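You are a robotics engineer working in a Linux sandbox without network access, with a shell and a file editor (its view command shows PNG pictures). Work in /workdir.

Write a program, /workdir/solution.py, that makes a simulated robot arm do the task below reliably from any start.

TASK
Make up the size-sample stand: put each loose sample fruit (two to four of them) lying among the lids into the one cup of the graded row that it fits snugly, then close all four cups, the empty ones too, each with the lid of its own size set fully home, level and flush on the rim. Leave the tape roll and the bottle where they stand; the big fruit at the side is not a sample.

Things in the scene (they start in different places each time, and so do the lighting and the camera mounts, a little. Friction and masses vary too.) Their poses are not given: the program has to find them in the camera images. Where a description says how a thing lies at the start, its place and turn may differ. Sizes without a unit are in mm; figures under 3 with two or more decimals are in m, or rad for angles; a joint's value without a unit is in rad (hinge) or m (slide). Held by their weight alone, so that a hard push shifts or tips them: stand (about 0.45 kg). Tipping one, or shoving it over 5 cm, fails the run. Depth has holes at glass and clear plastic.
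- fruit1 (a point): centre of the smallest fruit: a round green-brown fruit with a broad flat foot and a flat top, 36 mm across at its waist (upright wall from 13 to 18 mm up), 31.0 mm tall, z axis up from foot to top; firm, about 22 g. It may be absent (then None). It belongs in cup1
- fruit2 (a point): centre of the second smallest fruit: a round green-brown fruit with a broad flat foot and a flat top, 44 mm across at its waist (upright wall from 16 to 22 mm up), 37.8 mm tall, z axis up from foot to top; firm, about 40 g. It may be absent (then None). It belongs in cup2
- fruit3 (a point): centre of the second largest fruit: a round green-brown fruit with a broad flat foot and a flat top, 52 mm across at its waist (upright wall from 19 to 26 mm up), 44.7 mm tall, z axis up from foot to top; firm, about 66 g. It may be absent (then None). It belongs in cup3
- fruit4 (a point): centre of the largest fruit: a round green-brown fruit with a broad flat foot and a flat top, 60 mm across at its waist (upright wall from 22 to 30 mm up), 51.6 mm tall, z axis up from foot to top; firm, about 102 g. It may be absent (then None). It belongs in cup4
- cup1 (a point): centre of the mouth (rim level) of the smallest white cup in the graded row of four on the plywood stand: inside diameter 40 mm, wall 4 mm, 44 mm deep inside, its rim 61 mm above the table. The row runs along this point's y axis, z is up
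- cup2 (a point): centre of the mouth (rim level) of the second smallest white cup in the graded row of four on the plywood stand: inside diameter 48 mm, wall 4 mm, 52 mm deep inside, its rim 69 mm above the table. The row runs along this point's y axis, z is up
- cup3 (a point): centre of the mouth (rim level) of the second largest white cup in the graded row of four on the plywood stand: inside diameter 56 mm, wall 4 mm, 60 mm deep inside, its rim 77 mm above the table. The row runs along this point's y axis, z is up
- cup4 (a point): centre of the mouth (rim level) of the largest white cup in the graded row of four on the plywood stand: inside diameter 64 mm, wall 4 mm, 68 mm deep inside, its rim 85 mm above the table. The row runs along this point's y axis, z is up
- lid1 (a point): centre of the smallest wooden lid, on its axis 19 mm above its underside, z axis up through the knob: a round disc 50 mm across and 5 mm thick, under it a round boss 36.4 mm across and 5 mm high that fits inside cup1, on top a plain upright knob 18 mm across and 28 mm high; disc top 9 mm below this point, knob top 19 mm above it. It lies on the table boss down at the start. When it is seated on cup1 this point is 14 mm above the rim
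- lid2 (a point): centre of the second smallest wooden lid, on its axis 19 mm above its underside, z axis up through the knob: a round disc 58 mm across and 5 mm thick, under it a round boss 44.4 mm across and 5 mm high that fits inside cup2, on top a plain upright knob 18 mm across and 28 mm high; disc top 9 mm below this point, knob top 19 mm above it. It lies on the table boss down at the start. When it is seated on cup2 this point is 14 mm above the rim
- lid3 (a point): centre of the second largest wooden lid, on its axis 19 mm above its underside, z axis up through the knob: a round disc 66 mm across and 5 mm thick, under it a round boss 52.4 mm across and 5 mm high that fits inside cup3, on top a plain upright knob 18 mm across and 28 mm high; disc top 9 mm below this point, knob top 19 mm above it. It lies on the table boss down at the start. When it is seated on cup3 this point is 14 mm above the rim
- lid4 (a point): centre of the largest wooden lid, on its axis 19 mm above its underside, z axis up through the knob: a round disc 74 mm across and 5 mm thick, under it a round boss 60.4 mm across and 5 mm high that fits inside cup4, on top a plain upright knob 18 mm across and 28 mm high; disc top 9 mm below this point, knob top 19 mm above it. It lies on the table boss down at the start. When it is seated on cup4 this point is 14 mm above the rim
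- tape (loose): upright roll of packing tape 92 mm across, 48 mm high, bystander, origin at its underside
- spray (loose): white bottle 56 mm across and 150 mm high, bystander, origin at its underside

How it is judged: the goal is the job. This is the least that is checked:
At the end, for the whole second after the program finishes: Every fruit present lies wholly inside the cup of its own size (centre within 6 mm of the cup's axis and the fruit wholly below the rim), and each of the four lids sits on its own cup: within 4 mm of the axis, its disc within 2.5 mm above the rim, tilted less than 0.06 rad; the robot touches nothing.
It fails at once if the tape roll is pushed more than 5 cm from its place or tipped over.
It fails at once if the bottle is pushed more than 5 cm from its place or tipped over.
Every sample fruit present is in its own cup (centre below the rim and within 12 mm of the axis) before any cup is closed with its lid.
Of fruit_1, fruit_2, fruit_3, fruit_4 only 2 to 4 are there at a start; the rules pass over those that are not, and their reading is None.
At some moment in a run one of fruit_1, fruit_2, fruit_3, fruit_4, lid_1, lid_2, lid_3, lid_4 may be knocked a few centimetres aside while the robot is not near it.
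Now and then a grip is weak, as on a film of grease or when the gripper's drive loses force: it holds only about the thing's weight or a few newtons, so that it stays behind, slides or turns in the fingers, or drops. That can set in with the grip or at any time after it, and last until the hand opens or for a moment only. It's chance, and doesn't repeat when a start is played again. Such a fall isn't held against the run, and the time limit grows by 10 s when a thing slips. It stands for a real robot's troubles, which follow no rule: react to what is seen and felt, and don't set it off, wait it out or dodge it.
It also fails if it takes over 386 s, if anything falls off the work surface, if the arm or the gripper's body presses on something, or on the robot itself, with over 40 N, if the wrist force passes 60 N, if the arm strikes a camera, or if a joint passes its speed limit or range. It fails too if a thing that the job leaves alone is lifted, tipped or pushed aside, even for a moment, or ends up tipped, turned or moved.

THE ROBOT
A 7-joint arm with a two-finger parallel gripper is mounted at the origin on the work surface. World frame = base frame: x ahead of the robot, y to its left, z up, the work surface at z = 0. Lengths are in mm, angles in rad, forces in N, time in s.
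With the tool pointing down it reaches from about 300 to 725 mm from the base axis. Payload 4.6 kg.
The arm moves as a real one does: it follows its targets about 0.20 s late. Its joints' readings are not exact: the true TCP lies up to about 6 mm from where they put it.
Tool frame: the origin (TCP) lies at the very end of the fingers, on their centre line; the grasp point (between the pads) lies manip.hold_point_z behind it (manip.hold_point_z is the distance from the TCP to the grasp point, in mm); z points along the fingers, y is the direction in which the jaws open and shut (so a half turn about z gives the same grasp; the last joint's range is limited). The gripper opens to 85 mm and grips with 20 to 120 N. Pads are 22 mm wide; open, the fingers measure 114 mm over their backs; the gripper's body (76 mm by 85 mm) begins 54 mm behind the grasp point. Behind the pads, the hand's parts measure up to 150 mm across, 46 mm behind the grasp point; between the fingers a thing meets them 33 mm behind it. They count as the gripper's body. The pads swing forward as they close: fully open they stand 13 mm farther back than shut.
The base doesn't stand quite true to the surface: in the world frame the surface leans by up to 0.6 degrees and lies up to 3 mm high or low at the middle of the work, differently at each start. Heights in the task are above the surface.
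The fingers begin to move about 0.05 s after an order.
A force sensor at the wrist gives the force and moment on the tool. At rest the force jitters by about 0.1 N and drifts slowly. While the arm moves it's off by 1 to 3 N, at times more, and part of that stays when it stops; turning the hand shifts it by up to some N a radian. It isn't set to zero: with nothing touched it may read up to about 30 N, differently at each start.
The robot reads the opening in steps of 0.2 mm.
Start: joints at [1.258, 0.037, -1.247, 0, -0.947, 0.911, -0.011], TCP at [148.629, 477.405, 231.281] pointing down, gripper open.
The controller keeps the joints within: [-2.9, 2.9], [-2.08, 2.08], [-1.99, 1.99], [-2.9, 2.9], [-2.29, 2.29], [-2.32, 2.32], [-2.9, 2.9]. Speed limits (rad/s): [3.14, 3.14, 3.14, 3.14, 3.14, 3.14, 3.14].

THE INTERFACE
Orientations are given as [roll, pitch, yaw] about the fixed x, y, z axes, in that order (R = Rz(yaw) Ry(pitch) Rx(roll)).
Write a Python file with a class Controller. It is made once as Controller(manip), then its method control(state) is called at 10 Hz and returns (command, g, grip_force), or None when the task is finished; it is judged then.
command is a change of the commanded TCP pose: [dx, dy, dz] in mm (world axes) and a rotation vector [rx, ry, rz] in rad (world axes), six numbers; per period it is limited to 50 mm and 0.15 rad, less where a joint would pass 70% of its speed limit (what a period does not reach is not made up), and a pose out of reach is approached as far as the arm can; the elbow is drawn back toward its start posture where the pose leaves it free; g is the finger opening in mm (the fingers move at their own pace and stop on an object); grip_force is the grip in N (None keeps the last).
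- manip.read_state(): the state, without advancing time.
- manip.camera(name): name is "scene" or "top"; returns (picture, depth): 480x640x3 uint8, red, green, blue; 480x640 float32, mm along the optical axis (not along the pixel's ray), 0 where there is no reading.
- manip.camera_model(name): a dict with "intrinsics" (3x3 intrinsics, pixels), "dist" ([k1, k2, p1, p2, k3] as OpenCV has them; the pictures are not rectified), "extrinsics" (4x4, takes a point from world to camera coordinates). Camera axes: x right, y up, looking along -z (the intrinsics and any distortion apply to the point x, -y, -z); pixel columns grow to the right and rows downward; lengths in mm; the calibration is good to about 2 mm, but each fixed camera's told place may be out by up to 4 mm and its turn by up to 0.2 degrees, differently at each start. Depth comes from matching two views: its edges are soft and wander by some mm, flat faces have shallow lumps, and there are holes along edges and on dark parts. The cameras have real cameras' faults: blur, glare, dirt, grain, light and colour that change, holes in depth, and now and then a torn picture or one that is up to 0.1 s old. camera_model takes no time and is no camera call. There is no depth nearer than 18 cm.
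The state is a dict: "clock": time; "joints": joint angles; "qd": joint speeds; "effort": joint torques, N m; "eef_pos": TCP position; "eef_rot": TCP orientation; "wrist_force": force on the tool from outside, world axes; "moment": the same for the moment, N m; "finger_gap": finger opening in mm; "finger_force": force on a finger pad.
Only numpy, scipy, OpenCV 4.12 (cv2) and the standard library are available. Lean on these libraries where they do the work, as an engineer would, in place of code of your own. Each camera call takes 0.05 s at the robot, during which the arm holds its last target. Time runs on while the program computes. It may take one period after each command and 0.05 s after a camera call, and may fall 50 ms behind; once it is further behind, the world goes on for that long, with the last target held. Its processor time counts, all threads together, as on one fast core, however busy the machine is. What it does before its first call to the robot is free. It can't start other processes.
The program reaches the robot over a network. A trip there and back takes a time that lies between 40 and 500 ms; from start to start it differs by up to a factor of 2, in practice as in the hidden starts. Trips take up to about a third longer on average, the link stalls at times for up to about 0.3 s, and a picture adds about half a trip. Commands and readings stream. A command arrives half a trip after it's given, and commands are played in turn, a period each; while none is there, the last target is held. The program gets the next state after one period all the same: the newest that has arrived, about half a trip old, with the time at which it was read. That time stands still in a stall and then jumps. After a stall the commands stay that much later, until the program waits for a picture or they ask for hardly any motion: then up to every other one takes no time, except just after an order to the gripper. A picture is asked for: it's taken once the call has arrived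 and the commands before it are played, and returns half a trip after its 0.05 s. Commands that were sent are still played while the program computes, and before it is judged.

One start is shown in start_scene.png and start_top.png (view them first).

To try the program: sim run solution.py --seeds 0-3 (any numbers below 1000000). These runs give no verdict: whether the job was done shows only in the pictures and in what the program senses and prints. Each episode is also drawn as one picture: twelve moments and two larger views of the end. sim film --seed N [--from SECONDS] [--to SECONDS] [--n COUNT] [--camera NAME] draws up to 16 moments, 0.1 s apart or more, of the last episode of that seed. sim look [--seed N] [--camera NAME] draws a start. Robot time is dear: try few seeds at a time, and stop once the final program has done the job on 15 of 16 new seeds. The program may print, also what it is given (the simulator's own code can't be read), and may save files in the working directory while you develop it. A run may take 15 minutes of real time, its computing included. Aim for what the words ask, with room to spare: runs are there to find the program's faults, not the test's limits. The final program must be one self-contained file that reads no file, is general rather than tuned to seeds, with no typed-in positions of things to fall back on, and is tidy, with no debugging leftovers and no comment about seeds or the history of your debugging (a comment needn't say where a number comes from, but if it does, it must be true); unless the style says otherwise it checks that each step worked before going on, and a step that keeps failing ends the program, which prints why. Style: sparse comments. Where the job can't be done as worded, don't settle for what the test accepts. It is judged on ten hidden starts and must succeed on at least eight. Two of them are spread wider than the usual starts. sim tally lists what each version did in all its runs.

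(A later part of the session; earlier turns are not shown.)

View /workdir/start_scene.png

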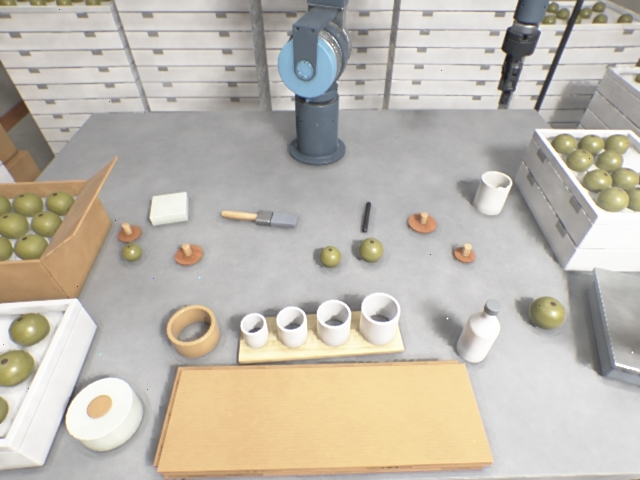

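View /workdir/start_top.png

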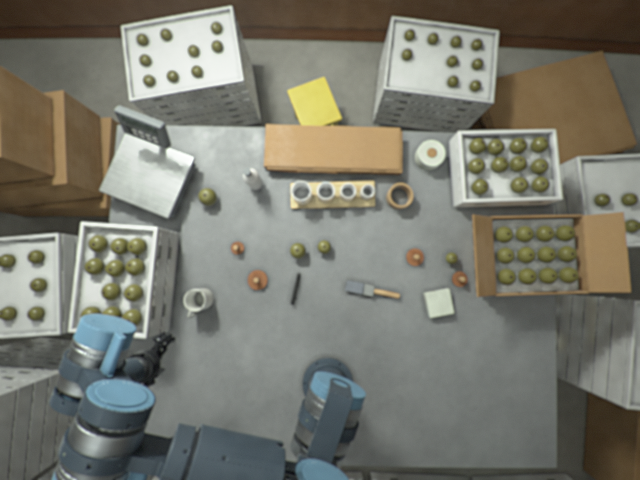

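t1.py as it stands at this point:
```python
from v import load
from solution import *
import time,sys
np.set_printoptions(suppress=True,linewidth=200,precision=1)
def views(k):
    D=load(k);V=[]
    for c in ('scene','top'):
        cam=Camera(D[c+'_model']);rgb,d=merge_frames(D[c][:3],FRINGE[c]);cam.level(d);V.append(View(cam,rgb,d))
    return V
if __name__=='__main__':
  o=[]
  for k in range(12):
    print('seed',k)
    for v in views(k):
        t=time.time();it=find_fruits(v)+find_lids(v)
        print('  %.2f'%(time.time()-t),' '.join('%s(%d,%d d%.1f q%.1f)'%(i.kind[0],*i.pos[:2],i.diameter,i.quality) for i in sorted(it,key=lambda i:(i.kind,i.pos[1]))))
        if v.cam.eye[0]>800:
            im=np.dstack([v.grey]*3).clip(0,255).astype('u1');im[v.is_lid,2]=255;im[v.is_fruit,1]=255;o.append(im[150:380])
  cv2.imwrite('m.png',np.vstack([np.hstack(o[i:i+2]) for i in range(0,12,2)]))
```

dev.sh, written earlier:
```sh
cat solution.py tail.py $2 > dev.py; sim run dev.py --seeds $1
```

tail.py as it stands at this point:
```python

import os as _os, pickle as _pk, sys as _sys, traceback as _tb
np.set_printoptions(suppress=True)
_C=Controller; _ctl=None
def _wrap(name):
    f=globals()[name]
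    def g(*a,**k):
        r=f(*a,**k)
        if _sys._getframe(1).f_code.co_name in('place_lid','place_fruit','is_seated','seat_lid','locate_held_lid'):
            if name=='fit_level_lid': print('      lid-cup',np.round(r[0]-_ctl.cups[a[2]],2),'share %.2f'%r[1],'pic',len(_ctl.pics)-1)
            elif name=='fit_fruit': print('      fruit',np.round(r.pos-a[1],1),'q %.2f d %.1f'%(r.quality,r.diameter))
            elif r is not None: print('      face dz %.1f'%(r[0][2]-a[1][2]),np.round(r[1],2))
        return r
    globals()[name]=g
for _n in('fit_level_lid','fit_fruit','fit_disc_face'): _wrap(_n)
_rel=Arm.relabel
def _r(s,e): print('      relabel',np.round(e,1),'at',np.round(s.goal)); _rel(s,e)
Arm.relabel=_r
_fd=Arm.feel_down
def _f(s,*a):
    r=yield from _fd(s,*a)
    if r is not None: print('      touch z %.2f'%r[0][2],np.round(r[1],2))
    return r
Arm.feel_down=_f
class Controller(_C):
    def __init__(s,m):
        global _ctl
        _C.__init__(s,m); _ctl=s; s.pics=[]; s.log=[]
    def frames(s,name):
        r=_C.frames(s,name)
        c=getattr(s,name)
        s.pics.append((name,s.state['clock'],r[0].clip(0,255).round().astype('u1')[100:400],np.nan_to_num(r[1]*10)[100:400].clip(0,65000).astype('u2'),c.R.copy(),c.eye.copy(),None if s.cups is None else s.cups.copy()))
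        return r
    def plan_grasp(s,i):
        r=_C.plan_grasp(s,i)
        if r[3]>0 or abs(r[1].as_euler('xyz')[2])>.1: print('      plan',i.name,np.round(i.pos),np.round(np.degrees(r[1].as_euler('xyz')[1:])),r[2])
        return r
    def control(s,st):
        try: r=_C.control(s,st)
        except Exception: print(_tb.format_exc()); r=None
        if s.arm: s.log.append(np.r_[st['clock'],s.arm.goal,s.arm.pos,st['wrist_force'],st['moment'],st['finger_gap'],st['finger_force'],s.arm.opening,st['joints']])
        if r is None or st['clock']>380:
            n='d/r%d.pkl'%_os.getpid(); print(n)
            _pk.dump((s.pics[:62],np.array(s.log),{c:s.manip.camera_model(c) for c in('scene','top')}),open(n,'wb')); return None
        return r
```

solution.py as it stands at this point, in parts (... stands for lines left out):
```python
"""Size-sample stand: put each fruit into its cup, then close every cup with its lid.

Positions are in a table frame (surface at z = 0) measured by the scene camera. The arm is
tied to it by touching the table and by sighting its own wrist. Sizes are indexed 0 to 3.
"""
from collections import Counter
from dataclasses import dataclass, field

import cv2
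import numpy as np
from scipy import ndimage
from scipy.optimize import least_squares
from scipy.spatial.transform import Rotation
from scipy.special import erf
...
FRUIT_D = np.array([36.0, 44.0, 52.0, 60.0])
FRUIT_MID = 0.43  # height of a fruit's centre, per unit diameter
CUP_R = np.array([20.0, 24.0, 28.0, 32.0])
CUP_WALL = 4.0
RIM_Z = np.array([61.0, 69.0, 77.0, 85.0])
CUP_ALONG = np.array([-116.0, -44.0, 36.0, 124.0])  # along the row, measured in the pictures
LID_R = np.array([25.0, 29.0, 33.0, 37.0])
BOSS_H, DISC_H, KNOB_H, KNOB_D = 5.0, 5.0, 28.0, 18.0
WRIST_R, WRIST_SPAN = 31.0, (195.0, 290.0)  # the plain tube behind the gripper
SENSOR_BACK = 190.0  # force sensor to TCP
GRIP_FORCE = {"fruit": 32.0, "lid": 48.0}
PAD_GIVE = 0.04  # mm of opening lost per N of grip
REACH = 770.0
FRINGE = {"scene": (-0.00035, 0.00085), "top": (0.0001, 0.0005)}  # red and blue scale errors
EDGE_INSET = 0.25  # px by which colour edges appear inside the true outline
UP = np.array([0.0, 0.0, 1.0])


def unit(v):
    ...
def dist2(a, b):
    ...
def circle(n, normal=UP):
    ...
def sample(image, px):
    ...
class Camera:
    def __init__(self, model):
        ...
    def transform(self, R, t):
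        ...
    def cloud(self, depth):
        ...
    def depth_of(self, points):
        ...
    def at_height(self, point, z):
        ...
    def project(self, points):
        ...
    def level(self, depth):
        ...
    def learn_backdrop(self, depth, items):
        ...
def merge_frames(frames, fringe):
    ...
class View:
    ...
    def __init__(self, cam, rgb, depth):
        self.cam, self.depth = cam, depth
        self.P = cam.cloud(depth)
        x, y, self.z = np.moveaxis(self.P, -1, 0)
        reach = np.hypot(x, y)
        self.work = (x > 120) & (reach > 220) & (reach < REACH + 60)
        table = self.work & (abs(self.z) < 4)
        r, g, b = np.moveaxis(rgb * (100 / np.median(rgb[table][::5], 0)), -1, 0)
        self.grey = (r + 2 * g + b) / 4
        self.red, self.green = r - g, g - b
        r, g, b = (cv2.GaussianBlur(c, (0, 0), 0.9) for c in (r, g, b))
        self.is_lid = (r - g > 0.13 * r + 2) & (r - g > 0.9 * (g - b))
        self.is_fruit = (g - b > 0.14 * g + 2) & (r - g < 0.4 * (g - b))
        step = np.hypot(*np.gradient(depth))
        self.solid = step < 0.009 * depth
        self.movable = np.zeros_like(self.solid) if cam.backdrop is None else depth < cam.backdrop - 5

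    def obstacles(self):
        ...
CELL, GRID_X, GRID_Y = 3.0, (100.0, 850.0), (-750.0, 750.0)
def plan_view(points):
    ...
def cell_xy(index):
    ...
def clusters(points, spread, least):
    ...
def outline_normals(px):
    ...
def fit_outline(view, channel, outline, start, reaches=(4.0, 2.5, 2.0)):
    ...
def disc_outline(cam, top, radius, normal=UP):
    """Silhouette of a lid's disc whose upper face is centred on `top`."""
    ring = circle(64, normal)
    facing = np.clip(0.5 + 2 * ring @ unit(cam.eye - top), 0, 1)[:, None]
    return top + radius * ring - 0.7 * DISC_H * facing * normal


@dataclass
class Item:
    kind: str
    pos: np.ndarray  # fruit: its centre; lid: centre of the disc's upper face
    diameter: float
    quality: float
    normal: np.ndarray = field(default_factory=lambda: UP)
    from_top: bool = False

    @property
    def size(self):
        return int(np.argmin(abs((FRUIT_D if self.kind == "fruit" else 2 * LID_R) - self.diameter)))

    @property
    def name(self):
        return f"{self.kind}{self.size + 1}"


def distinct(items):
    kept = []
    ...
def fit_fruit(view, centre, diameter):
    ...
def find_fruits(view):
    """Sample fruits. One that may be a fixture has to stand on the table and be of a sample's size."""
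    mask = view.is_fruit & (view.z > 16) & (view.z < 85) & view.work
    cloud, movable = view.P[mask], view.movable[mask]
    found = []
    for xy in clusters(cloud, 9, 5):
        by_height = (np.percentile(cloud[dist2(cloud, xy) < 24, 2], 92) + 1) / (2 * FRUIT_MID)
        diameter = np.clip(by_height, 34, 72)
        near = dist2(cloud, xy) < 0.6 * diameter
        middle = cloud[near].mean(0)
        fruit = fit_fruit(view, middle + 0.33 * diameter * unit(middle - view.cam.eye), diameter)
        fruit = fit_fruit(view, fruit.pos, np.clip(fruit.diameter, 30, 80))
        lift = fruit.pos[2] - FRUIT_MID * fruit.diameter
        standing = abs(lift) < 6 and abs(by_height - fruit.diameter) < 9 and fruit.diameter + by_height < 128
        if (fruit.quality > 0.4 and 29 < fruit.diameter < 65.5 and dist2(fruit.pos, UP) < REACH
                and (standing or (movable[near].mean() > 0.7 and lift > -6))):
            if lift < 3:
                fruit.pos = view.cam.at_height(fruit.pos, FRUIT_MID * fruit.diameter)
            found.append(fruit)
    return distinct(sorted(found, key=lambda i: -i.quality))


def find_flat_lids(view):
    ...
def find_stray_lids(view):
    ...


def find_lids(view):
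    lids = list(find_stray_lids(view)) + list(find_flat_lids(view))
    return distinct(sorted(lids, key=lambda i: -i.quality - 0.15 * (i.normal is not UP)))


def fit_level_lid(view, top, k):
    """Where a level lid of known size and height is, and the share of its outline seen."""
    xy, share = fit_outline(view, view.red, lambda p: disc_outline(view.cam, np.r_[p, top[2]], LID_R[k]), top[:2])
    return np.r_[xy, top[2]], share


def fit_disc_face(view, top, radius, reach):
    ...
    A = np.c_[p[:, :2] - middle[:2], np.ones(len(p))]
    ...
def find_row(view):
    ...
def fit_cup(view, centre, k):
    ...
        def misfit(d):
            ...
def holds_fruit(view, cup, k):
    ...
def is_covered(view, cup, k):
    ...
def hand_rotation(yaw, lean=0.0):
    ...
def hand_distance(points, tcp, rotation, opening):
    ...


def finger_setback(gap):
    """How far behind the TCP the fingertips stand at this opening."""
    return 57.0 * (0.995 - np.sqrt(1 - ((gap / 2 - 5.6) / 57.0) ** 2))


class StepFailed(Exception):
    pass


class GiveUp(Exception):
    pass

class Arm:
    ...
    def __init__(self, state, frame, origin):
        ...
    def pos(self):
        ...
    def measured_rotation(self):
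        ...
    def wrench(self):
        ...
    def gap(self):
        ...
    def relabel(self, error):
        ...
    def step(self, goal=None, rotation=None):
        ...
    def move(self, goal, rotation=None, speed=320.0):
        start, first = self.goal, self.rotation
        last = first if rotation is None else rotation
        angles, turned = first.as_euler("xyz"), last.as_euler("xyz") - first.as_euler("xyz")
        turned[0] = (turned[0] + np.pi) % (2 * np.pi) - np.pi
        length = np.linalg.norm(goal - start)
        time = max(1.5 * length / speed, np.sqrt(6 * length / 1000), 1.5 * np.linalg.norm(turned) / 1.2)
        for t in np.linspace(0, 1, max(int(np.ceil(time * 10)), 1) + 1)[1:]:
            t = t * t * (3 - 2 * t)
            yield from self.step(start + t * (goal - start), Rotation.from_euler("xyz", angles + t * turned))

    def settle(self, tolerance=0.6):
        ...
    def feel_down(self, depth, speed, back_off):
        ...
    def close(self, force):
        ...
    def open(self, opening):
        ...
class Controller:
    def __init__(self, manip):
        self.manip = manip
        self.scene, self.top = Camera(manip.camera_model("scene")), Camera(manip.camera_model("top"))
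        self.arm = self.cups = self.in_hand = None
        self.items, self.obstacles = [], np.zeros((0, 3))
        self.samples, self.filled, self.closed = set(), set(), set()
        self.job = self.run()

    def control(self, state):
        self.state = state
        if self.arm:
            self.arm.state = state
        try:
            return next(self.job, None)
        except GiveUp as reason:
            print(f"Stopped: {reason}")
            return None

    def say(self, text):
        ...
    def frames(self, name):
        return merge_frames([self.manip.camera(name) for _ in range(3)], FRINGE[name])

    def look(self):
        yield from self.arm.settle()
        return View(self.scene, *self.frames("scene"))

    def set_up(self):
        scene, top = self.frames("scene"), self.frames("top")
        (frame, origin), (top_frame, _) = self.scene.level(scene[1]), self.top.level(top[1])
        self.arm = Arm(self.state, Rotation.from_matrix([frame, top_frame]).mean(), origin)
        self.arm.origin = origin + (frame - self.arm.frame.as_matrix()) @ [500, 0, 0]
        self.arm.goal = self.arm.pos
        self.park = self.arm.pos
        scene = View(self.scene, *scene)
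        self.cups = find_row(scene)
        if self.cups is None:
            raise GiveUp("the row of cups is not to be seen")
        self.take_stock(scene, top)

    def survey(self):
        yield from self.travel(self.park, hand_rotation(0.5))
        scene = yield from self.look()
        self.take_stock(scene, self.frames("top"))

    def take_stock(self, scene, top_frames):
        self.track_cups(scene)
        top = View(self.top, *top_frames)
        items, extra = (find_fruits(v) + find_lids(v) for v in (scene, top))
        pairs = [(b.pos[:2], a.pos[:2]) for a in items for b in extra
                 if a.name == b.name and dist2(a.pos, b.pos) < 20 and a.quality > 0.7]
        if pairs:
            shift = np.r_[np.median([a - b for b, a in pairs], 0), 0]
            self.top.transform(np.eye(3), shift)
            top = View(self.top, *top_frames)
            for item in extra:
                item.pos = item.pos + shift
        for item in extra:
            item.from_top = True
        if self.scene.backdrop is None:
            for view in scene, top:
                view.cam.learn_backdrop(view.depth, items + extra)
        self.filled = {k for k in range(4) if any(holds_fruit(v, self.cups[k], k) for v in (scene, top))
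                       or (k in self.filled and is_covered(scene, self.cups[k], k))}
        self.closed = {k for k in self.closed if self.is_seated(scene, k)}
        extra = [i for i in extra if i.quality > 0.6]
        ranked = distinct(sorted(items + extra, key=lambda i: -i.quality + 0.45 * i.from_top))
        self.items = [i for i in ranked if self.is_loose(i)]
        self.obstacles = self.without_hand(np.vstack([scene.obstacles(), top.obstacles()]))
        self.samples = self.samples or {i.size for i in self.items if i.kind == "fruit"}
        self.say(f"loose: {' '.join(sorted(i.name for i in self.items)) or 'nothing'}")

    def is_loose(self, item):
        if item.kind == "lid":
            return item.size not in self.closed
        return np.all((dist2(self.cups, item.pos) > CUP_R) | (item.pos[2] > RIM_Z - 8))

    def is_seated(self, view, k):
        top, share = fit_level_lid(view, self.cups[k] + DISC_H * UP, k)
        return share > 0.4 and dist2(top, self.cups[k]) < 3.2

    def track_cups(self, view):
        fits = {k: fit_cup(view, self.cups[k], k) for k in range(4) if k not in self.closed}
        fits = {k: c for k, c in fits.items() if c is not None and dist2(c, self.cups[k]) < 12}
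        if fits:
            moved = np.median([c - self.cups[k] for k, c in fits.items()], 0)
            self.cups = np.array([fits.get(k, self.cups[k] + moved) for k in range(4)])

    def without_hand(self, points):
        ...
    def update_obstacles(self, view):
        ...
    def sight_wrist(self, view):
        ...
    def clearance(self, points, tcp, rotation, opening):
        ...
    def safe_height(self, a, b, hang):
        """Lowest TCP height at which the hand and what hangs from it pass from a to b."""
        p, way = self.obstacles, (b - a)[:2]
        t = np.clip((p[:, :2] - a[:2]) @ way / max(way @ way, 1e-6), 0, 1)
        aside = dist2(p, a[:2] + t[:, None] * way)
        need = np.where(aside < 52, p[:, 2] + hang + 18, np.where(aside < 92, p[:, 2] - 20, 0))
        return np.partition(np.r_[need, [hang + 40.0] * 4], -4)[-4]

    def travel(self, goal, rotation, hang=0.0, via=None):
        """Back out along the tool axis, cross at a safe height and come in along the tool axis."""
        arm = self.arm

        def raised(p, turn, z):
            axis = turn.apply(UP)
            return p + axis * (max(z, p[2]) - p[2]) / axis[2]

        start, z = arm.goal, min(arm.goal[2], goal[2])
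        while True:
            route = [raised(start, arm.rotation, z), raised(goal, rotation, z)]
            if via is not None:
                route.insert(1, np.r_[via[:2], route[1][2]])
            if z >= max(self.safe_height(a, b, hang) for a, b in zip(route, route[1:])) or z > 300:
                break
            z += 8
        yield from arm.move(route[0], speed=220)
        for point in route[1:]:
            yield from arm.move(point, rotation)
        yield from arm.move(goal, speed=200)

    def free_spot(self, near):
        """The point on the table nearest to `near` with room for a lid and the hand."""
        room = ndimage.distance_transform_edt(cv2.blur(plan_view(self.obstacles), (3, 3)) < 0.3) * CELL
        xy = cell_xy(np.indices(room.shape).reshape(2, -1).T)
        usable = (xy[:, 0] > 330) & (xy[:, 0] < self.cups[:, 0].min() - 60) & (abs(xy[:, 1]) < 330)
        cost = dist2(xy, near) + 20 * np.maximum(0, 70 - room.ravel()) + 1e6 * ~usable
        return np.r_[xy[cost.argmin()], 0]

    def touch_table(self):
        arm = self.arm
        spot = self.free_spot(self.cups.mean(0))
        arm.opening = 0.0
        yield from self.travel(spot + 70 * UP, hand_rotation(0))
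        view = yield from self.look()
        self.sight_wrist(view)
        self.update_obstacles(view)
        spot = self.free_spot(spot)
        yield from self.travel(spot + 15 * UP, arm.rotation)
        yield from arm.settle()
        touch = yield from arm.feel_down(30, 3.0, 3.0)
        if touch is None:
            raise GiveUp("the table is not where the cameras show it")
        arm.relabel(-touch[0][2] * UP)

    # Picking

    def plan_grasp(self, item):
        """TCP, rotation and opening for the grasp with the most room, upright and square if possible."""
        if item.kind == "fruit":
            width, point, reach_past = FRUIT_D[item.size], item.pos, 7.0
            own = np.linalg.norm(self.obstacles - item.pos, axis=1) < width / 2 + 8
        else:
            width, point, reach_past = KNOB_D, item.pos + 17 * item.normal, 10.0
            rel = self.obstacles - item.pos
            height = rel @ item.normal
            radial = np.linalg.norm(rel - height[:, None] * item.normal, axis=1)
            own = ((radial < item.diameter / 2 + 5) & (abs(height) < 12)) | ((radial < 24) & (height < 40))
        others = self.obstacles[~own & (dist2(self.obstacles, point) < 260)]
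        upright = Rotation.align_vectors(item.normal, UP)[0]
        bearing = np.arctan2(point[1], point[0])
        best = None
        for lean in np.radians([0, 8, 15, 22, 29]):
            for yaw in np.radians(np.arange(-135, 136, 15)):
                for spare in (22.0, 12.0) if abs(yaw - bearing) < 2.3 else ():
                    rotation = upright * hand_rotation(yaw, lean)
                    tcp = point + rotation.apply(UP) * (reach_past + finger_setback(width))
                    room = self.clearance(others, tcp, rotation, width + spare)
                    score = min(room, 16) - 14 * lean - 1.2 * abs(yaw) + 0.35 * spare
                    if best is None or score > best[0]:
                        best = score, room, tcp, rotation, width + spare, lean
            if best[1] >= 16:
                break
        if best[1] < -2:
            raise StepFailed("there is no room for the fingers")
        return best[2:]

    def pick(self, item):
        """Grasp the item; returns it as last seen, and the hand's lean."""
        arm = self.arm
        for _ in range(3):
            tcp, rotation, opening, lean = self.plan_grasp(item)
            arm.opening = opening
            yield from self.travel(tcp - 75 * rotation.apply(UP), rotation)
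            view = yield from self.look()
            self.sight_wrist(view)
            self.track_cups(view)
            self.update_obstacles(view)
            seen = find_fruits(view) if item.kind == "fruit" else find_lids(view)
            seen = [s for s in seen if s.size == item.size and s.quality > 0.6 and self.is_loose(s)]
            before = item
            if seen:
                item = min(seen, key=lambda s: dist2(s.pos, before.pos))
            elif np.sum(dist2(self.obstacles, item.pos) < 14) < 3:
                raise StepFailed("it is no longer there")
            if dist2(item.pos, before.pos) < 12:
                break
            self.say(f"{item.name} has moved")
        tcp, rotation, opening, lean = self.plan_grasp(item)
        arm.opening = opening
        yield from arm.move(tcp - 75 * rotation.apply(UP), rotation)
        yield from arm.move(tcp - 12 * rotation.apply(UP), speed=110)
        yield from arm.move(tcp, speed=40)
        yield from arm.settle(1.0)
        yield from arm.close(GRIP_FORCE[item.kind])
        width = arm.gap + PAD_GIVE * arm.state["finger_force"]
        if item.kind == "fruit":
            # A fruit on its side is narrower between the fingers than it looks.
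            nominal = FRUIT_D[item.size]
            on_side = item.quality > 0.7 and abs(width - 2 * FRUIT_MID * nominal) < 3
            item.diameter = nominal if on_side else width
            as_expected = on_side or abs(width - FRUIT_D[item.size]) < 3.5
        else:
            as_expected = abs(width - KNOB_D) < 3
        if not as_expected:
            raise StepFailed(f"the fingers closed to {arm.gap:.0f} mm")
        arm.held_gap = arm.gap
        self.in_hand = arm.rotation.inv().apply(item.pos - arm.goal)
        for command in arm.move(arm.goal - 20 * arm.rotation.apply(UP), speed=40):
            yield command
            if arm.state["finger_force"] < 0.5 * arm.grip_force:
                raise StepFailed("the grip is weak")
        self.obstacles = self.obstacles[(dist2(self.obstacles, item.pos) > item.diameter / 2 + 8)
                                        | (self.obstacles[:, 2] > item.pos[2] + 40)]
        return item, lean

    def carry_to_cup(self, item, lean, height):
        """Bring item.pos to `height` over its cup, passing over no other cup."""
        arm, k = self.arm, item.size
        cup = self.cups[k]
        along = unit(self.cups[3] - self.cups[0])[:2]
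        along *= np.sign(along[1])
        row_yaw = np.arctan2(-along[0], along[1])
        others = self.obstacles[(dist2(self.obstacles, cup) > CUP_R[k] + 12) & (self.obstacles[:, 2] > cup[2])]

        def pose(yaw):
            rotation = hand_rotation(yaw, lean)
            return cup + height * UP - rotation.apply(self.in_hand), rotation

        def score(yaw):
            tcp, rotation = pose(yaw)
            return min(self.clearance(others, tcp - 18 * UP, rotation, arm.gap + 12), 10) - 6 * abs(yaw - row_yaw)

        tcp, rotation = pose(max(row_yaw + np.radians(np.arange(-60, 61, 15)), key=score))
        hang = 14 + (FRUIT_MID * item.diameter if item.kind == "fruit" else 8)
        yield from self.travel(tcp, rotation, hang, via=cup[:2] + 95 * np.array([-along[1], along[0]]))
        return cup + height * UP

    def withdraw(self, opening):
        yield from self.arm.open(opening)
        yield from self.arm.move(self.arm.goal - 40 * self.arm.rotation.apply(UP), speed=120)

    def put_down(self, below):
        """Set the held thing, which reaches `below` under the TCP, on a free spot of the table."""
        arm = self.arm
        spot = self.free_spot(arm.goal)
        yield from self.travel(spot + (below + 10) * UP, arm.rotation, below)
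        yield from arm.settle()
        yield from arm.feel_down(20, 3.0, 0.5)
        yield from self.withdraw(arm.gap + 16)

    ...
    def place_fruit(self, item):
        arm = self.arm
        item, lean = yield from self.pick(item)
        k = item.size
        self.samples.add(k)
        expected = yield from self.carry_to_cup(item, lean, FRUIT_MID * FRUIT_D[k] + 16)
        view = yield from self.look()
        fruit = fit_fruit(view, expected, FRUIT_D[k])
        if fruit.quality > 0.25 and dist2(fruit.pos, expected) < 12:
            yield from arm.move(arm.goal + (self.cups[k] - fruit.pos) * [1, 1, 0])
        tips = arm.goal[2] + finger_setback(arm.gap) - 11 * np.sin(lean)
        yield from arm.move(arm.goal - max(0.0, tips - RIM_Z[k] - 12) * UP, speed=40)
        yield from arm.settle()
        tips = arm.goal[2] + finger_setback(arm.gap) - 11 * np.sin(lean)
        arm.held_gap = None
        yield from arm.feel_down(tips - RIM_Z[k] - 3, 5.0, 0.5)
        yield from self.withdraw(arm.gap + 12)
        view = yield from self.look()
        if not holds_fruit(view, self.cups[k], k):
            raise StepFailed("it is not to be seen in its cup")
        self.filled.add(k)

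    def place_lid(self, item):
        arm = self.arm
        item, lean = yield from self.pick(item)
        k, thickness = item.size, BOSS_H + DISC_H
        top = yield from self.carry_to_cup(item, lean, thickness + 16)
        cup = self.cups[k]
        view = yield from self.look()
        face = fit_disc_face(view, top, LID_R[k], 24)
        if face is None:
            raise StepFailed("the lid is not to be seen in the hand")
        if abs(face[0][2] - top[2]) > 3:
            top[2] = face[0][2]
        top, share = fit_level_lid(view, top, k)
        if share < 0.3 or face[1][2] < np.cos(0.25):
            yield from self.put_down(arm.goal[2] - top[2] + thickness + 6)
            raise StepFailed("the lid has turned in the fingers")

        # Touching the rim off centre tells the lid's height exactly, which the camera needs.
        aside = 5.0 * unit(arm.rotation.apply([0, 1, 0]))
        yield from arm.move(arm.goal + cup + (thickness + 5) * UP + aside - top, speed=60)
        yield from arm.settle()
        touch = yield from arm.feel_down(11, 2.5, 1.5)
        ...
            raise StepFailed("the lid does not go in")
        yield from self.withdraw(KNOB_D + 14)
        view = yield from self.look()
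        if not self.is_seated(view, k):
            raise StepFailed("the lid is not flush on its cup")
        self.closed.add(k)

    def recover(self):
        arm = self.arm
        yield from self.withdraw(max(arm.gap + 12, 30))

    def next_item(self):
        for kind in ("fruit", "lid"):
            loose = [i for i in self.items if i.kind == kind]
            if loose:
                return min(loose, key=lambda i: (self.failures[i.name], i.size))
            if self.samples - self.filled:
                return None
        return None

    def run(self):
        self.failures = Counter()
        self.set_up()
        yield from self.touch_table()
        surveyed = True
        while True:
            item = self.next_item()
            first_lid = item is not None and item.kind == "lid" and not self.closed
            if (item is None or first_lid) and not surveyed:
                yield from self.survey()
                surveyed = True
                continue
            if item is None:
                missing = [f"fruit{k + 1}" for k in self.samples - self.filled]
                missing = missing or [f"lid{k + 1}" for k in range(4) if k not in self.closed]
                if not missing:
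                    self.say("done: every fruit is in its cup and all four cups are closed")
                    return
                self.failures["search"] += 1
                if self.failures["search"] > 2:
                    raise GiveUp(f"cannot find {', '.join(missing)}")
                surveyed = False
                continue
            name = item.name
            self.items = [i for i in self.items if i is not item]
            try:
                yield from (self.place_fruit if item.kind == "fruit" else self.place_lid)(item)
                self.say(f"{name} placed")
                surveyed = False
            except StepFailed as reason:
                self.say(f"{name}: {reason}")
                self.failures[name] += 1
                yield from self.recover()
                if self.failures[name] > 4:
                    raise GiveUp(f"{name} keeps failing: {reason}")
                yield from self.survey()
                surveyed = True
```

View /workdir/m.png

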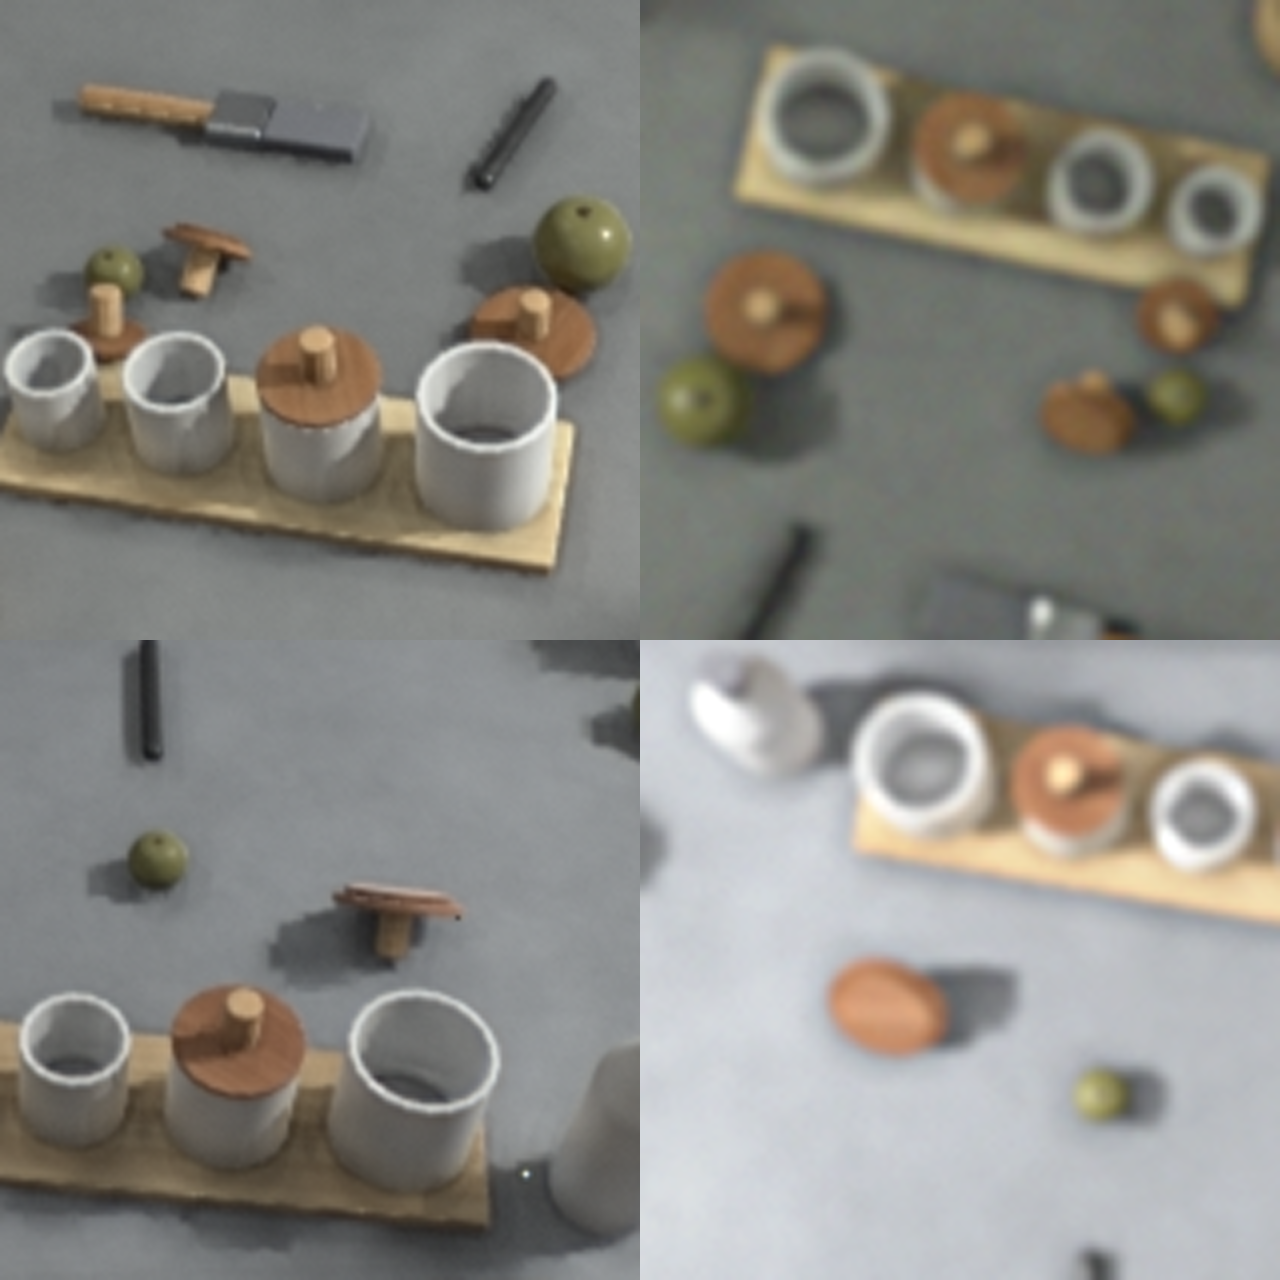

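```bash
cd /workdir; python3 - <<'E'
exec(open('ed.py').read())
between("        standing = abs(lift)","            if lift < 3","""        standing = abs(lift) < 6 and abs(by_height - fruit.diameter) < 8 and by_height < 64
        plausible = lift > -6 if movable[near].mean() > 0.7 else standing
        if plausible and fruit.quality > 0.4 and 29 < fruit.diameter < 64.5 and dist2(fruit.pos, UP) < REACH:
""")
R("REACH = 770.0","REACH = 750.0")
R("(reach < REACH + 60)","(reach < REACH + 80)")
R("""    @property
    def name(self):""","""    @property
    def overturned(self):
        return self.normal[2] < 0.3

    @property
    def name(self):""")
between("    def set_up(self)","    def is_seated",'''    def set_up(self):
        scene_frames, top_frames = self.frames("scene"), self.frames("top")
        (tilt, origin), (top_tilt, _) = self.scene.level(scene_frames[1]), self.top.level(top_frames[1])
        frame = Rotation.from_matrix([tilt, top_tilt]).mean()
        self.arm = Arm(self.state, frame, origin + (tilt - frame.as_matrix()) @ [500, 0, 0])
        self.park = self.arm.pos
        scene, top = View(self.scene, *scene_frames), View(self.top, *top_frames)
        self.cups = find_row(scene)
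        if self.cups is None:
            raise GiveUp("the row of cups is not to be seen")
        in_scene, in_top = find_items(scene), find_items(top)
        shifts = [(a.pos - b.pos) * [1, 1, 0] for a in in_scene for b in in_top
                  if a.name == b.name and dist2(a.pos, b.pos) < 20]
        if shifts:
            self.top.transform(np.eye(3), np.median(shifts, 0))
        for view in scene, top:
            view.cam.learn_backdrop(view.depth, in_scene + in_top)
        self.take_stock(scene, View(self.top, *top_frames))
        self.samples = {i.size for i in self.items if i.kind == "fruit"}

    def survey(self):
        """Park the arm out of both cameras' way and find everything anew."""
        yield from self.travel(self.park, hand_rotation(0.5))
        scene = yield from self.look()
        self.take_stock(scene, View(self.top, *self.frames("top")))

    def take_stock(self, scene, top):
        self.track_cups(scene)
        self.filled = {k for k, cup in enumerate(self.cups)
                       if holds_fruit(scene, cup, k) or holds_fruit(top, cup, k)
                       or (k in self.filled and is_covered(scene, cup, k))}
        self.closed = {k for k in self.closed if self.is_seated(scene, k)}
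        from_top = [replace(i, from_top=True) for i in find_items(top) if i.quality > 0.6]
        items = distinct(sorted(find_items(scene) + from_top, key=lambda i: -i.quality + 0.45 * i.from_top))
        self.items = self.loose(items)
        self.obstacles = self.without_hand(np.vstack([scene.obstacles(), top.obstacles()]))
        self.surveyed = True
        self.say(f"loose: {' '.join(sorted(i.name for i in self.items)) or 'nothing'}")

    def loose(self, items):
        """The items still to be placed, the first of each name only."""
        found = {}
        for item in items:
            if item.kind == "fruit":
                if np.any((dist2(self.cups, item.pos) < CUP_R) & (item.pos[2] < RIM_Z - 8)):
                    continue
                due = FRUIT_D[list(self.samples - self.filled)]
                if due.size and 4 < abs(due - item.diameter).min() < 8 and item.size in self.filled:
                    item.diameter = due[abs(due - item.diameter).argmin()]
            if item.size not in (self.filled if item.kind == "fruit" else self.closed):
                found.setdefault(item.name, item)
        return list(found.values())

''')
R("import dataclass, field","import dataclass, field, replace")
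R("def fit_level_lid","def find_items(view):\n    return find_fruits(view) + find_lids(view)\n\n\ndef fit_level_lid")
R("for k in range(4) if k not in self.closed}\n        fits","for k in range(4)\n                if k not in self.closed and not is_covered(view, self.cups[k], k)}\n        fits")
between("    def travel(","    def free_spot",'''    def travel(self, goal, rotation, hang=0.0):
        """Back out along the tool axis, cross at a safe height and come in along the tool axis."""
        arm = self.arm
        ends = [(arm.goal, arm.rotation.apply(UP)), (goal, rotation.apply(UP))]
        for z in np.arange(min(arm.goal[2], goal[2]), 310, 6):
            a, b = (p + axis * max(z - p[2], 0) / axis[2] for p, axis in ends)
            if z >= self.safe_height(a, b, hang):
                break
        yield from arm.move(a, speed=220)
        yield from arm.move(b, rotation, speed=260 if hang else 350)
        yield from arm.move(goal, speed=200)

''')
R("        time = max(1.5","        if length < 1e-3 and np.linalg.norm(turned) < 1e-4:\n            return\n        time = max(1.5")
R("max(int(np.ceil(time * 10)), 1) + 1","int(np.ceil(time * 10)) + 1")
R("spot + 15 * UP, arm.rotation)","spot + 13 * UP, arm.rotation)")
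R("feel_down(30, 3.0, 3.0)","feel_down(30, 2.2, 3.0)")
between("    def plan_grasp","        yield from arm.move(tcp - 12",'''    def plan_grasp(self, item):
        """The grasp with the most room, upright and square to the camera where possible."""
        rel, tilt = self.obstacles - item.pos, Rotation.identity()
        bearing = np.arctan2(item.pos[1], item.pos[0])
        postures = [(yaw, lean, 14 * lean + 1.2 * abs(yaw)) for lean in np.radians([0, 8, 15, 22, 29])
                    for yaw in np.radians(np.arange(-135, 136, 15)) if abs(yaw - bearing) < 2.3]
        if item.kind == "fruit":
            width, point, overlap = FRUIT_D[item.size], item.pos, 3.5 + 0.07 * item.diameter
            own = np.linalg.norm(rel, axis=1) < width / 2 + 8
        else:
            height = rel @ item.normal
            radial = np.linalg.norm(rel - height[:, None] * item.normal, axis=1)
            own = ((radial < item.diameter / 2 + 7) & (abs(height + 2) < 14)) | ((radial < 24) & (abs(height) < 40))
            if item.overturned:
                width, point, overlap = 2 * LID_R[item.size], item.pos - DISC_H / 2 * item.normal, 6.0
                postures = self.postures_across_disc(item, bearing)
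            else:
                width, point, overlap = KNOB_D, item.pos + 17 * item.normal, 10.0
                tilt = Rotation.align_vectors(item.normal, UP)[0]
        others = self.obstacles[~own & (dist2(rel, UP) < 260)]
        best, best_score = None, -np.inf
        for yaw, lean, cost in sorted(postures, key=lambda p: p[2]):
            rotation = tilt * hand_rotation(yaw, lean)
            tcp = point + rotation.apply(UP) * (overlap + finger_setback(width))
            for spare in 22.0, 12.0:
                if 16 - cost + 0.35 * spare > best_score:
                    opening = min(width + spare, 85.0)
                    room = self.clearance(others, tcp, rotation, opening)
                    score = min(room, 16) - cost + 0.35 * spare
                    if score > best_score and room > -2:
                        best, best_score = Grasp(tcp, rotation, opening, lean, width), score
        if best is None:
            raise StepFailed("there is no room for the fingers")
        return best

    def postures_across_disc(self, lid, bearing):
        """Jaws on an overturned disc's level diameter, the wrist leaning as far as it can to the knob's side."""
        heading = np.arctan2(lid.normal[1], lid.normal[0])
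        turns = np.round((heading - bearing) / np.pi)
        yaw, side = heading - turns * np.pi, 1 if turns % 2 else -1
        postures = []
        for lean in np.radians([35, 25, 15, 5]):
            wrist = lid.pos - 350 * hand_rotation(yaw, side * lean).apply(UP)
            if 330 < dist2(wrist, UP) < 700 or lean < 0.1:
                postures.append((yaw, side * lean, -15 * lean))
        return postures

    def approach(self, item):
        """Hover over the item and look again, since it may have been knocked aside."""
        surveyed, self.surveyed = self.surveyed, False
        for _ in range(3):
            grasp = self.plan_grasp(item)
            self.arm.opening = grasp.opening
            yield from self.travel(grasp.hover, grasp.rotation)
            view = yield from self.look()
            self.sight_wrist(view)
            self.track_cups(view)
            self.update_obstacles(view)
            seen = self.loose(find_fruits(view) if item.kind == "fruit" else find_lids(view))
            seen = [s for s in seen if s.size == item.size or dist2(s.pos, item.pos) < 12]
            if not seen:
                if not surveyed or np.sum(np.linalg.norm(self.obstacles - item.pos, axis=1) < 32) < 8:
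                    raise StepFailed("it is no longer to be seen")
                return item
            again = min(seen, key=lambda s: dist2(s.pos, item.pos))
            if dist2(again.pos, item.pos) < 12:
                return max(again, item, key=lambda i: i.quality + 0.3 * (i is again))
            self.say(f"{item.name} has moved")
            item = again
        raise StepFailed("it does not stay in one place")

    def pick(self, item):
        """Grasp and lift the item; returns the hand's lean. A fruit's size is checked by the fingers."""
        arm = self.arm
        grasp = self.plan_grasp(item)
        tcp, rotation, arm.opening = grasp.tcp, grasp.rotation, grasp.opening
        yield from arm.move(grasp.hover, rotation)
''')
R("class StepFailed",'''@dataclass
class Grasp:
    tcp: np.ndarray
    rotation: Rotation
    opening: float
    lean: float
    width: float

    @property
    def hover(self):
        return self.tcp - 75 * self.rotation.apply(UP)


class StepFailed''')
between("            nominal = FRUIT_D","        if not as_expected",'''            on_side = item.quality > 0.7 and abs(width - 2 * FRUIT_MID * grasp.width) < 3
            item.diameter = grasp.width if on_side else width
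            as_expected = abs(item.diameter - FRUIT_D[item.size]) < 3.5 and item.size not in self.filled
        else:
            as_expected = abs(width - grasp.width) < 4
''')
R("        return item, lean\n","        return grasp.lean\n")
R("        yield from self.travel(tcp, rotation, hang, via=cup[:2] + 95 * np.array([-along[1], along[0]]))\n",
"""        if dist2(arm.goal, cup) > 60:
            before = tcp + 100 * np.array([-along[1], along[0], 0])
            before[2] = max(tcp[2], self.safe_height(before, tcp, hang))
            yield from self.travel(before, rotation, hang)
        yield from self.travel(tcp, rotation, hang)
""")
between("    def put_down","        expected = yield",'''    def put_down(self, below, rotations):
        """Set the held thing, which reaches `below` under the TCP, on a free spot of the table."""
        arm = self.arm
        spot = self.free_spot(np.array([480, arm.goal[1]])) + below * UP
        rotation = max(rotations, key=lambda r: min(self.clearance(self.obstacles, spot, r, 85.0), 25)
                       - 3 * (r * arm.rotation.inv()).magnitude())
        yield from self.travel(spot + 10 * UP, rotation, below)
        yield from arm.settle()
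        yield from arm.feel_down(20, 3.0, 0.5)
        yield from self.withdraw(arm.gap + 20)

    # The job

    def turn_over(self, lid):
        """Tip an overturned lid past its balance and let it settle on its boss."""
        lean = yield from self.pick(lid)
        rotations = [hand_rotation(yaw, -np.sign(lean) * np.radians(45)) for yaw in (-np.pi / 2, np.pi / 2)]
        yield from self.put_down(LID_R[lid.size] - 8, rotations)

    def place_fruit(self, item):
        arm, seen_size = self.arm, item.size
        lean = yield from self.pick(item)
        k = item.size
        self.samples = self.samples - {seen_size} | {k}
''')
R("        item, lean = yield from self.pick(item)\n        k, thick","        lean = yield from self.pick(item)\n        k, thick")
R("thickness + 6)\n","thickness + 6, [arm.rotation])\n")
between("    def recover(self)","    def next_item","")
s=s[:s.index("    def next_item")]+'''    def next_item(self):
        """Fruits first; lids only once every fruit is in its cup."""
        kind = "fruit" if self.samples - self.filled or any(i.kind == "fruit" for i in self.items) else "lid"
        return min((i for i in self.items if i.kind == kind), default=None,
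                   key=lambda i: (self.failures[i.name], i.size))

    def handle(self, item):
        name = item.name
        self.items = [i for i in self.items if i is not item]
        try:
            item = yield from self.approach(item)
            if not item.overturned:
                yield from (self.place_fruit if item.kind == "fruit" else self.place_lid)(item)
                self.say(f"{item.name} placed")
                return
            yield from self.turn_over(item)
            trouble = "it lay overturned"
        except StepFailed as reason:
            trouble = reason
            yield from self.withdraw(max(self.arm.gap + 12, self.arm.opening, 30))
        self.say(f"{name}: {trouble}")
        self.failures[name] += 1
        if self.failures[name] >= MAX_TRIES:
            raise GiveUp(f"{name} keeps failing: {trouble}")
        yield from self.survey()

    def run(self):
        self.set_up()
        yield from self.touch_table()
        self.surveyed = False
        while len(self.closed) < 4 or not self.surveyed:
            item = self.next_item()
            unsure = item is None or item.from_top or (item.kind == "lid" and not self.closed)
            if unsure and not self.surveyed:
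                yield from self.survey()
            elif item is not None:
                yield from self.handle(item)
            else:
                self.failures["search"] += 1
                if self.failures["search"] >= MAX_TRIES:
                    missing = [f"fruit{k + 1}" for k in self.samples - self.filled]
                    missing = missing or [f"lid{k + 1}" for k in range(4) if k not in self.closed]
                    raise GiveUp(f"cannot find {', '.join(missing)}")
                self.surveyed = False
        self.say("done: every fruit is in its cup and all four cups are closed")
'''
R("REACH = 750.0\n","REACH = 750.0\nMAX_TRIES = 6\n")
R("        self.job = self.run()","        self.failures, self.surveyed = Counter(), False\n        self.job = self.run()")
R("except GiveUp as reason","except (GiveUp, StepFailed) as reason")
save()
t=open('tail.py').read()
t=t.replace("if r[3]>0 or abs(r[1].as_euler('xyz')[2])>.1: print('      plan',i.name,np.round(i.pos),np.round(np.degrees(r[1].as_euler('xyz')[1:])),r[2])","if abs(r.rotation.as_euler('xyz')[1])>.02: print('      plan',i.name,np.round(i.pos),np.round(i.normal,2),np.round(np.degrees(r.rotation.as_euler('xyz')[1:])),r.opening)")
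open('tail.py','w').write(t)
E
python3 t1.py | awk '{print NF, $0}' | tr -cd 'a-z\n(' | sed 's/[dq(]//g' | paste - - -
cat > drop.py <<'E'

_D=Controller
class Controller(_D):
    # overturn each lid once on purpose, then let the program recover; fruits are left out
    def loose(s,items): return [i for i in _D.loose(s,items) if i.kind=='lid']
    def place_lid(s,it):
        s.did=getattr(s,'did',set())
        if it.size in s.did: return (yield from _D.place_lid(s,it))
        s.did.add(it.size); a=s.arm
        rng=np.random.default_rng(int(s.cups[0,0]*100)+it.size)
        if it.size==int(s.cups[0,0]*100)%4:
            lean=yield from s.pick(it); yield from s.carry_to_cup(it,lean,16)
            an=rng.uniform(0,6.3); yield from a.move(a.goal+[5*np.cos(an),5*np.sin(an),0]); yield from a.settle(); raise StepFailed('TEST drop on cup')
        # grip the disc's rim... simpler: tip the hand and let go
        lean=yield from s.pick(it)
        spot=s.free_spot(np.array([480,a.goal[1]*.5]))
        yield from s.travel(spot+110*UP,hand_rotation(rng.choice([-1,1])*rng.uniform(.9,2.),.9),30)
        yield from a.settle(); a.held_gap=None; a.opening=60
        for i in range(6): yield from a.step()
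        raise StepFailed('TEST drop')
E
time sh dev.sh 2,4,7,10 drop.py | grep -v -e relabel -e lid-cup
```

```text
see	ffffllll	fllll
see	fffllll	fffllll
see	fffllll	fffllll
see	ffffllll	ffffllll
see	ffffllll	ffffllll
see	ffffllll	ffffllll
see	ffffllll	fffflllll
see	ffffllll	ffffllll
see	fffllll	ffllll
see	fffllll	ffflll
see	fffllll	fffllll
see	ffllll	flll
seed 2: ran (286.53 s, 5.68 s of it while the program computed)
  peaks (forces smoothed over 0.04 s; joint_speed as a share of its limit): {'wrist_N': 24.99, 'joint_speed': 0.7}
  printed:
       0.0 s  loose: lid1 lid2 lid3 lid4
          touch z -1.50 [-6.08  1.21 24.86  0.2   1.16  0.01]
      23.3 s  loose: lid1 lid2 lid3 lid4
          plan lid1 [ 556. -421.   10.] [0. 0. 1.] [-15. -75.] 40.0
          plan lid1 [ 557. -421.   10.] [0. 0. 1.] [-15. -75.] 40.0
      44.5 s  lid1: TEST drop
      48.5 s  loose: lid1 lid2 lid3 lid4
      65.8 s  lid2: TEST drop
      72.6 s  loose: lid1 lid2 lid3 lid4
      88.9 s  lid3: TEST drop on cup
      92.6 s  loose: lid1 lid2 lid3 lid4
     107.5 s  lid4: TEST drop
     110.5 s  loose: lid1 lid2 lid3 lid4
          plan lid1 [ 359. -267.   20.] [-0.44 -0.57 -0.69] [-35.  52.] 72.0
          plan lid1 [ 359. -268.   20.] [-0.42 -0.65 -0.63] [  35. -123.] 72.0
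          touch z 14.89 [-0.38  1.09  7.62 -0.89  0.04 -0.05]
     141.3 s  lid1: it lay overturned
     145.9 s  loose: lid1 lid2 lid3 lid4
          face dz -0.4 [ 0.07 -0.01  1.  ]
          touch z 85.23 [-2.16  1.07 11.62  0.11  0.42 -0.02]
          touch z 84.91 [-2.71 -0.34 10.14  0.03  0.45  0.02]
     173.5 s  lid2 stands on the rim; shifting it
          touch z 80.22 [-3.6   0.72 16.61  0.11  0.72  0.02]
     180.4 s  lid2 placed
     190.1 s  lid3: the grip is weak
     193.8 s  loose: lid1 lid3 lid4
          face dz -0.2 [ 0.04 -0.01  1.  ]
          touch z 102.06 [-2.69  1.31 12.17  0.02  0.47 -0.03]
          touch z 97.07 [-3.18 -0.45 14.31 -0.11  0.61  0.  ]
     223.3 s  lid4 placed
          face dz -0.4 [0.07 0.05 1.  ]
          touch z 77.86 [-2.5   2.1  13.49  0.29  0.5  -0.01]
          touch z 72.87 [-3.74  1.12 15.69  0.21  0.64  0.01]
     251.2 s  lid1 placed
          face dz -0.2 [0.03 0.02 1.  ]
          touch z 93.13 [-3.    1.33 13.72  0.1   0.48 -0.02]
          touch z 88.47 [-3.92  0.19 16.09  0.17  0.66  0.02]
     276.6 s  lid3 placed
     281.8 s  loose: nothing
     281.8 s  done: every fruit is in its cup and all four cups are closed
    d/r13224.pkl
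seed 4: ran (294.82 s, 5.63 s of it while the program computed)
  peaks (forces smoothed over 0.04 s; joint_speed as a share of its limit): {'wrist_N': 22.49, 'joint_speed': 0.7}
  printed:
       0.0 s  loose: lid1 lid2 lid3 lid4
          touch z -6.97 [-6.95 -0.55 21.64 -0.13  1.39 -0.  ]
      27.1 s  loose: lid1 lid2 lid3 lid4
      45.7 s  lid1: TEST drop on cup
      49.8 s  loose: lid1 lid2 lid3 lid4
      68.6 s  lid2: TEST drop
      75.1 s  loose: lid1 lid2 lid3 lid4
      95.3 s  lid3: TEST drop on cup
      99.1 s  loose: lid1 lid2 lid3 lid4
     119.7 s  lid4: TEST drop
     125.7 s  loose: lid1 lid2 lid3 lid4
          face dz 0.4 [0.03 0.03 1.  ]
          touch z 77.71 [-2.91  1.3  15.34  0.1   0.55 -0.03]
          touch z 72.84 [-3.55  3.19 14.92  0.3   0.69  0.  ]
     157.8 s  lid1 placed
          face dz -0.1 [ 0.05 -0.02  1.  ]
          touch z 85.59 [-2.96  2.03 15.53  0.19  0.59 -0.02]
          touch z 80.62 [-6.05  0.76 19.12  0.07  1.2  -0.  ]
     187.2 s  lid2 placed
     197.4 s  lid3: the grip is weak
     201.1 s  loose: lid3 lid4
     214.8 s  lid4: the grip is weak
     218.4 s  loose: lid3 lid4
          face dz 0.5 [ 0.03 -0.    1.  ]
          touch z 93.77 [-2.07  1.16 12.85  0.06  0.53 -0.03]
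          touch z 93.27 [-3.06  1.4  12.7   0.01  0.58 -0.06]
     245.9 s  lid3 stands on the rim; shifting it
          touch z 88.76 [-3.72  1.39 14.81 -0.06  0.88 -0.  ]
     253.5 s  lid3 placed
          face dz 0.4 [ 0.01 -0.02  1.  ]
          touch z 101.53 [-3.32  1.71 15.31  0.06  0.65 -0.03]
          touch z 96.48 [-5.13 -0.92 21.28 -0.33  0.97  0.  ]
     283.6 s  lid4 placed
     289.1 s  loose: nothing
     289.1 s  done: every fruit is in its cup and all four cups are closed
    d/r13225.pkl
seed 7: ran (231.44 s, 4.55 s of it while the program computed)
  peaks (forces smoothed over 0.04 s; joint_speed as a share of its limit): {'wrist_N': 20.99, 'joint_speed': 0.7}
  printed:
       0.0 s  loose: lid1 lid2 lid3 lid4
          touch z -6.22 [-6.49 -0.64 20.17 -0.09  1.29  0.02]
      24.5 s  loose: lid1 lid2 lid3 lid4
      42.2 s  lid1: TEST drop
      48.1 s  loose: lid1 lid2 lid3 lid4
      64.8 s  lid2: TEST drop
      71.3 s  loose: lid1 lid2 lid3 lid4
      88.1 s  lid3: TEST drop
      95.2 s  loose: lid1 lid2 lid3 lid4
     111.3 s  lid4: TEST drop
     117.5 s  loose: lid1 lid2 lid3 lid4
          face dz 0.6 [-0.    0.03  1.  ]
          touch z 77.33 [-2.35  1.26 10.46  0.2   0.5  -0.01]
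          touch z 72.38 [-3.71  0.78 13.5   0.18  0.67  0.  ]
     146.2 s  lid1 placed
          face dz 0.4 [-0.03 -0.02  1.  ]
          touch z 85.37 [-2.17  1.35 10.39  0.15  0.41 -0.01]
          touch z 80.35 [-4.7   0.44 14.47  0.03  0.9   0.02]
     171.2 s  lid2 placed
          face dz 0.3 [ 0.01 -0.03  1.  ]
          touch z 93.27 [-1.78  1.22  9.32  0.08  0.37 -0.02]
          touch z 88.24 [-3.9   0.36 13.06  0.01  0.72 -0.01]
     198.1 s  lid3 placed
          face dz 0.2 [-0. -0.  1.]
          touch z 101.32 [-2.18  1.18  9.85  0.08  0.41 -0.02]
          touch z 96.28 [-3.49 -0.41 13.86 -0.18  0.69 -0.  ]
     222.9 s  lid4 placed
     227.4 s  loose: nothing
     227.4 s  done: every fruit is in its cup and all four cups are closed
    d/r13227.pkl
seed 10: ran (255.82 s, 4.05 s of it while the program computed)
  peaks (forces smoothed over 0.04 s; joint_speed as a share of its limit): {'wrist_N': 28.35, 'joint_speed': 0.7}
  printed:
       0.0 s  loose: lid1 lid2 lid3 lid4
          touch z -3.85 [-8.82 -0.4  27.23 -0.03  1.74  0.  ]
      26.1 s  loose: lid1 lid2 lid3 lid4
      41.2 s  lid1: the grip is weak
      45.3 s  loose: lid1 lid2 lid3 lid4
      66.6 s  lid2: TEST drop on cup
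      70.4 s  loose: lid1 lid2 lid3 lid4
      90.9 s  lid3: TEST drop
      97.4 s  loose: lid1 lid2 lid3 lid4
     115.9 s  lid4: TEST drop on cup
     119.4 s  loose: lid1 lid2 lid3 lid4
          face dz -0.9 [0.18 0.04 0.98]
          touch z 77.57 [-3.78  2.69 16.03  0.4   0.78 -0.04]
          touch z 72.60 [-4.65  0.96 17.27  0.07  0.94 -0.  ]
     154.5 s  lid1 placed
          plan lid2 [650.  34.  73.] [0.04 0.01 1.  ] [ 2. -0.] 40.0
          plan lid2 [649.  34.  73.] [ 0.04 -0.    1.  ] [2. 0.] 40.0
          face dz 1.0 [0.03 0.   1.  ]
          touch z 85.76 [-2.17  2.06 14.07  0.23  0.61 -0.06]
          touch z 84.63 [-4.63 -0.61 11.7  -0.04  0.75  0.03]
     178.8 s  lid2 stands on the rim; shifting it
          touch z 81.46 [ 0.42 -1.19 10.11 -0.28  0.14  0.01]
     186.2 s  lid2 placed
          face dz 0.8 [0.04 0.   1.  ]
          touch z 92.91 [-4.17  1.75 17.52  0.12  0.82 -0.04]
          touch z 87.93 [-7.33 -0.19 22.77 -0.09  1.45  0.01]
     217.1 s  lid3 placed
          plan lid4 [671. 205.  94.] [ 0.05 -0.09  0.99] [3. 0.] 40.0
          plan lid4 [671. 205.  94.] [ 0.06 -0.1   0.99] [3. 0.] 40.0
          face dz 0.2 [ 0.01 -0.02  1.  ]
          touch z 102.36 [-2.61  1.61 13.79  0.08  0.59 -0.03]
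          touch z 97.29 [-5.68  0.94 19.16 -0.01  1.16  0.  ]
     244.5 s  lid4 placed
     249.9 s  loose: nothing
     249.9 s  done: every fruit is in its cup and all four cups are closed
    d/r13226.pkl
seed 2 drawn, picture: /workdir/pics/film_26_2.png
seed 4 drawn, picture: /workdir/pics/film_26_4.png
seed 7 drawn, picture: /workdir/pics/film_26_7.png
seed 10 drawn, picture: /workdir/pics/film_26_10.png
4 run

real	5m53.913s
user	0m0.026s
sys	0m0.011s
```

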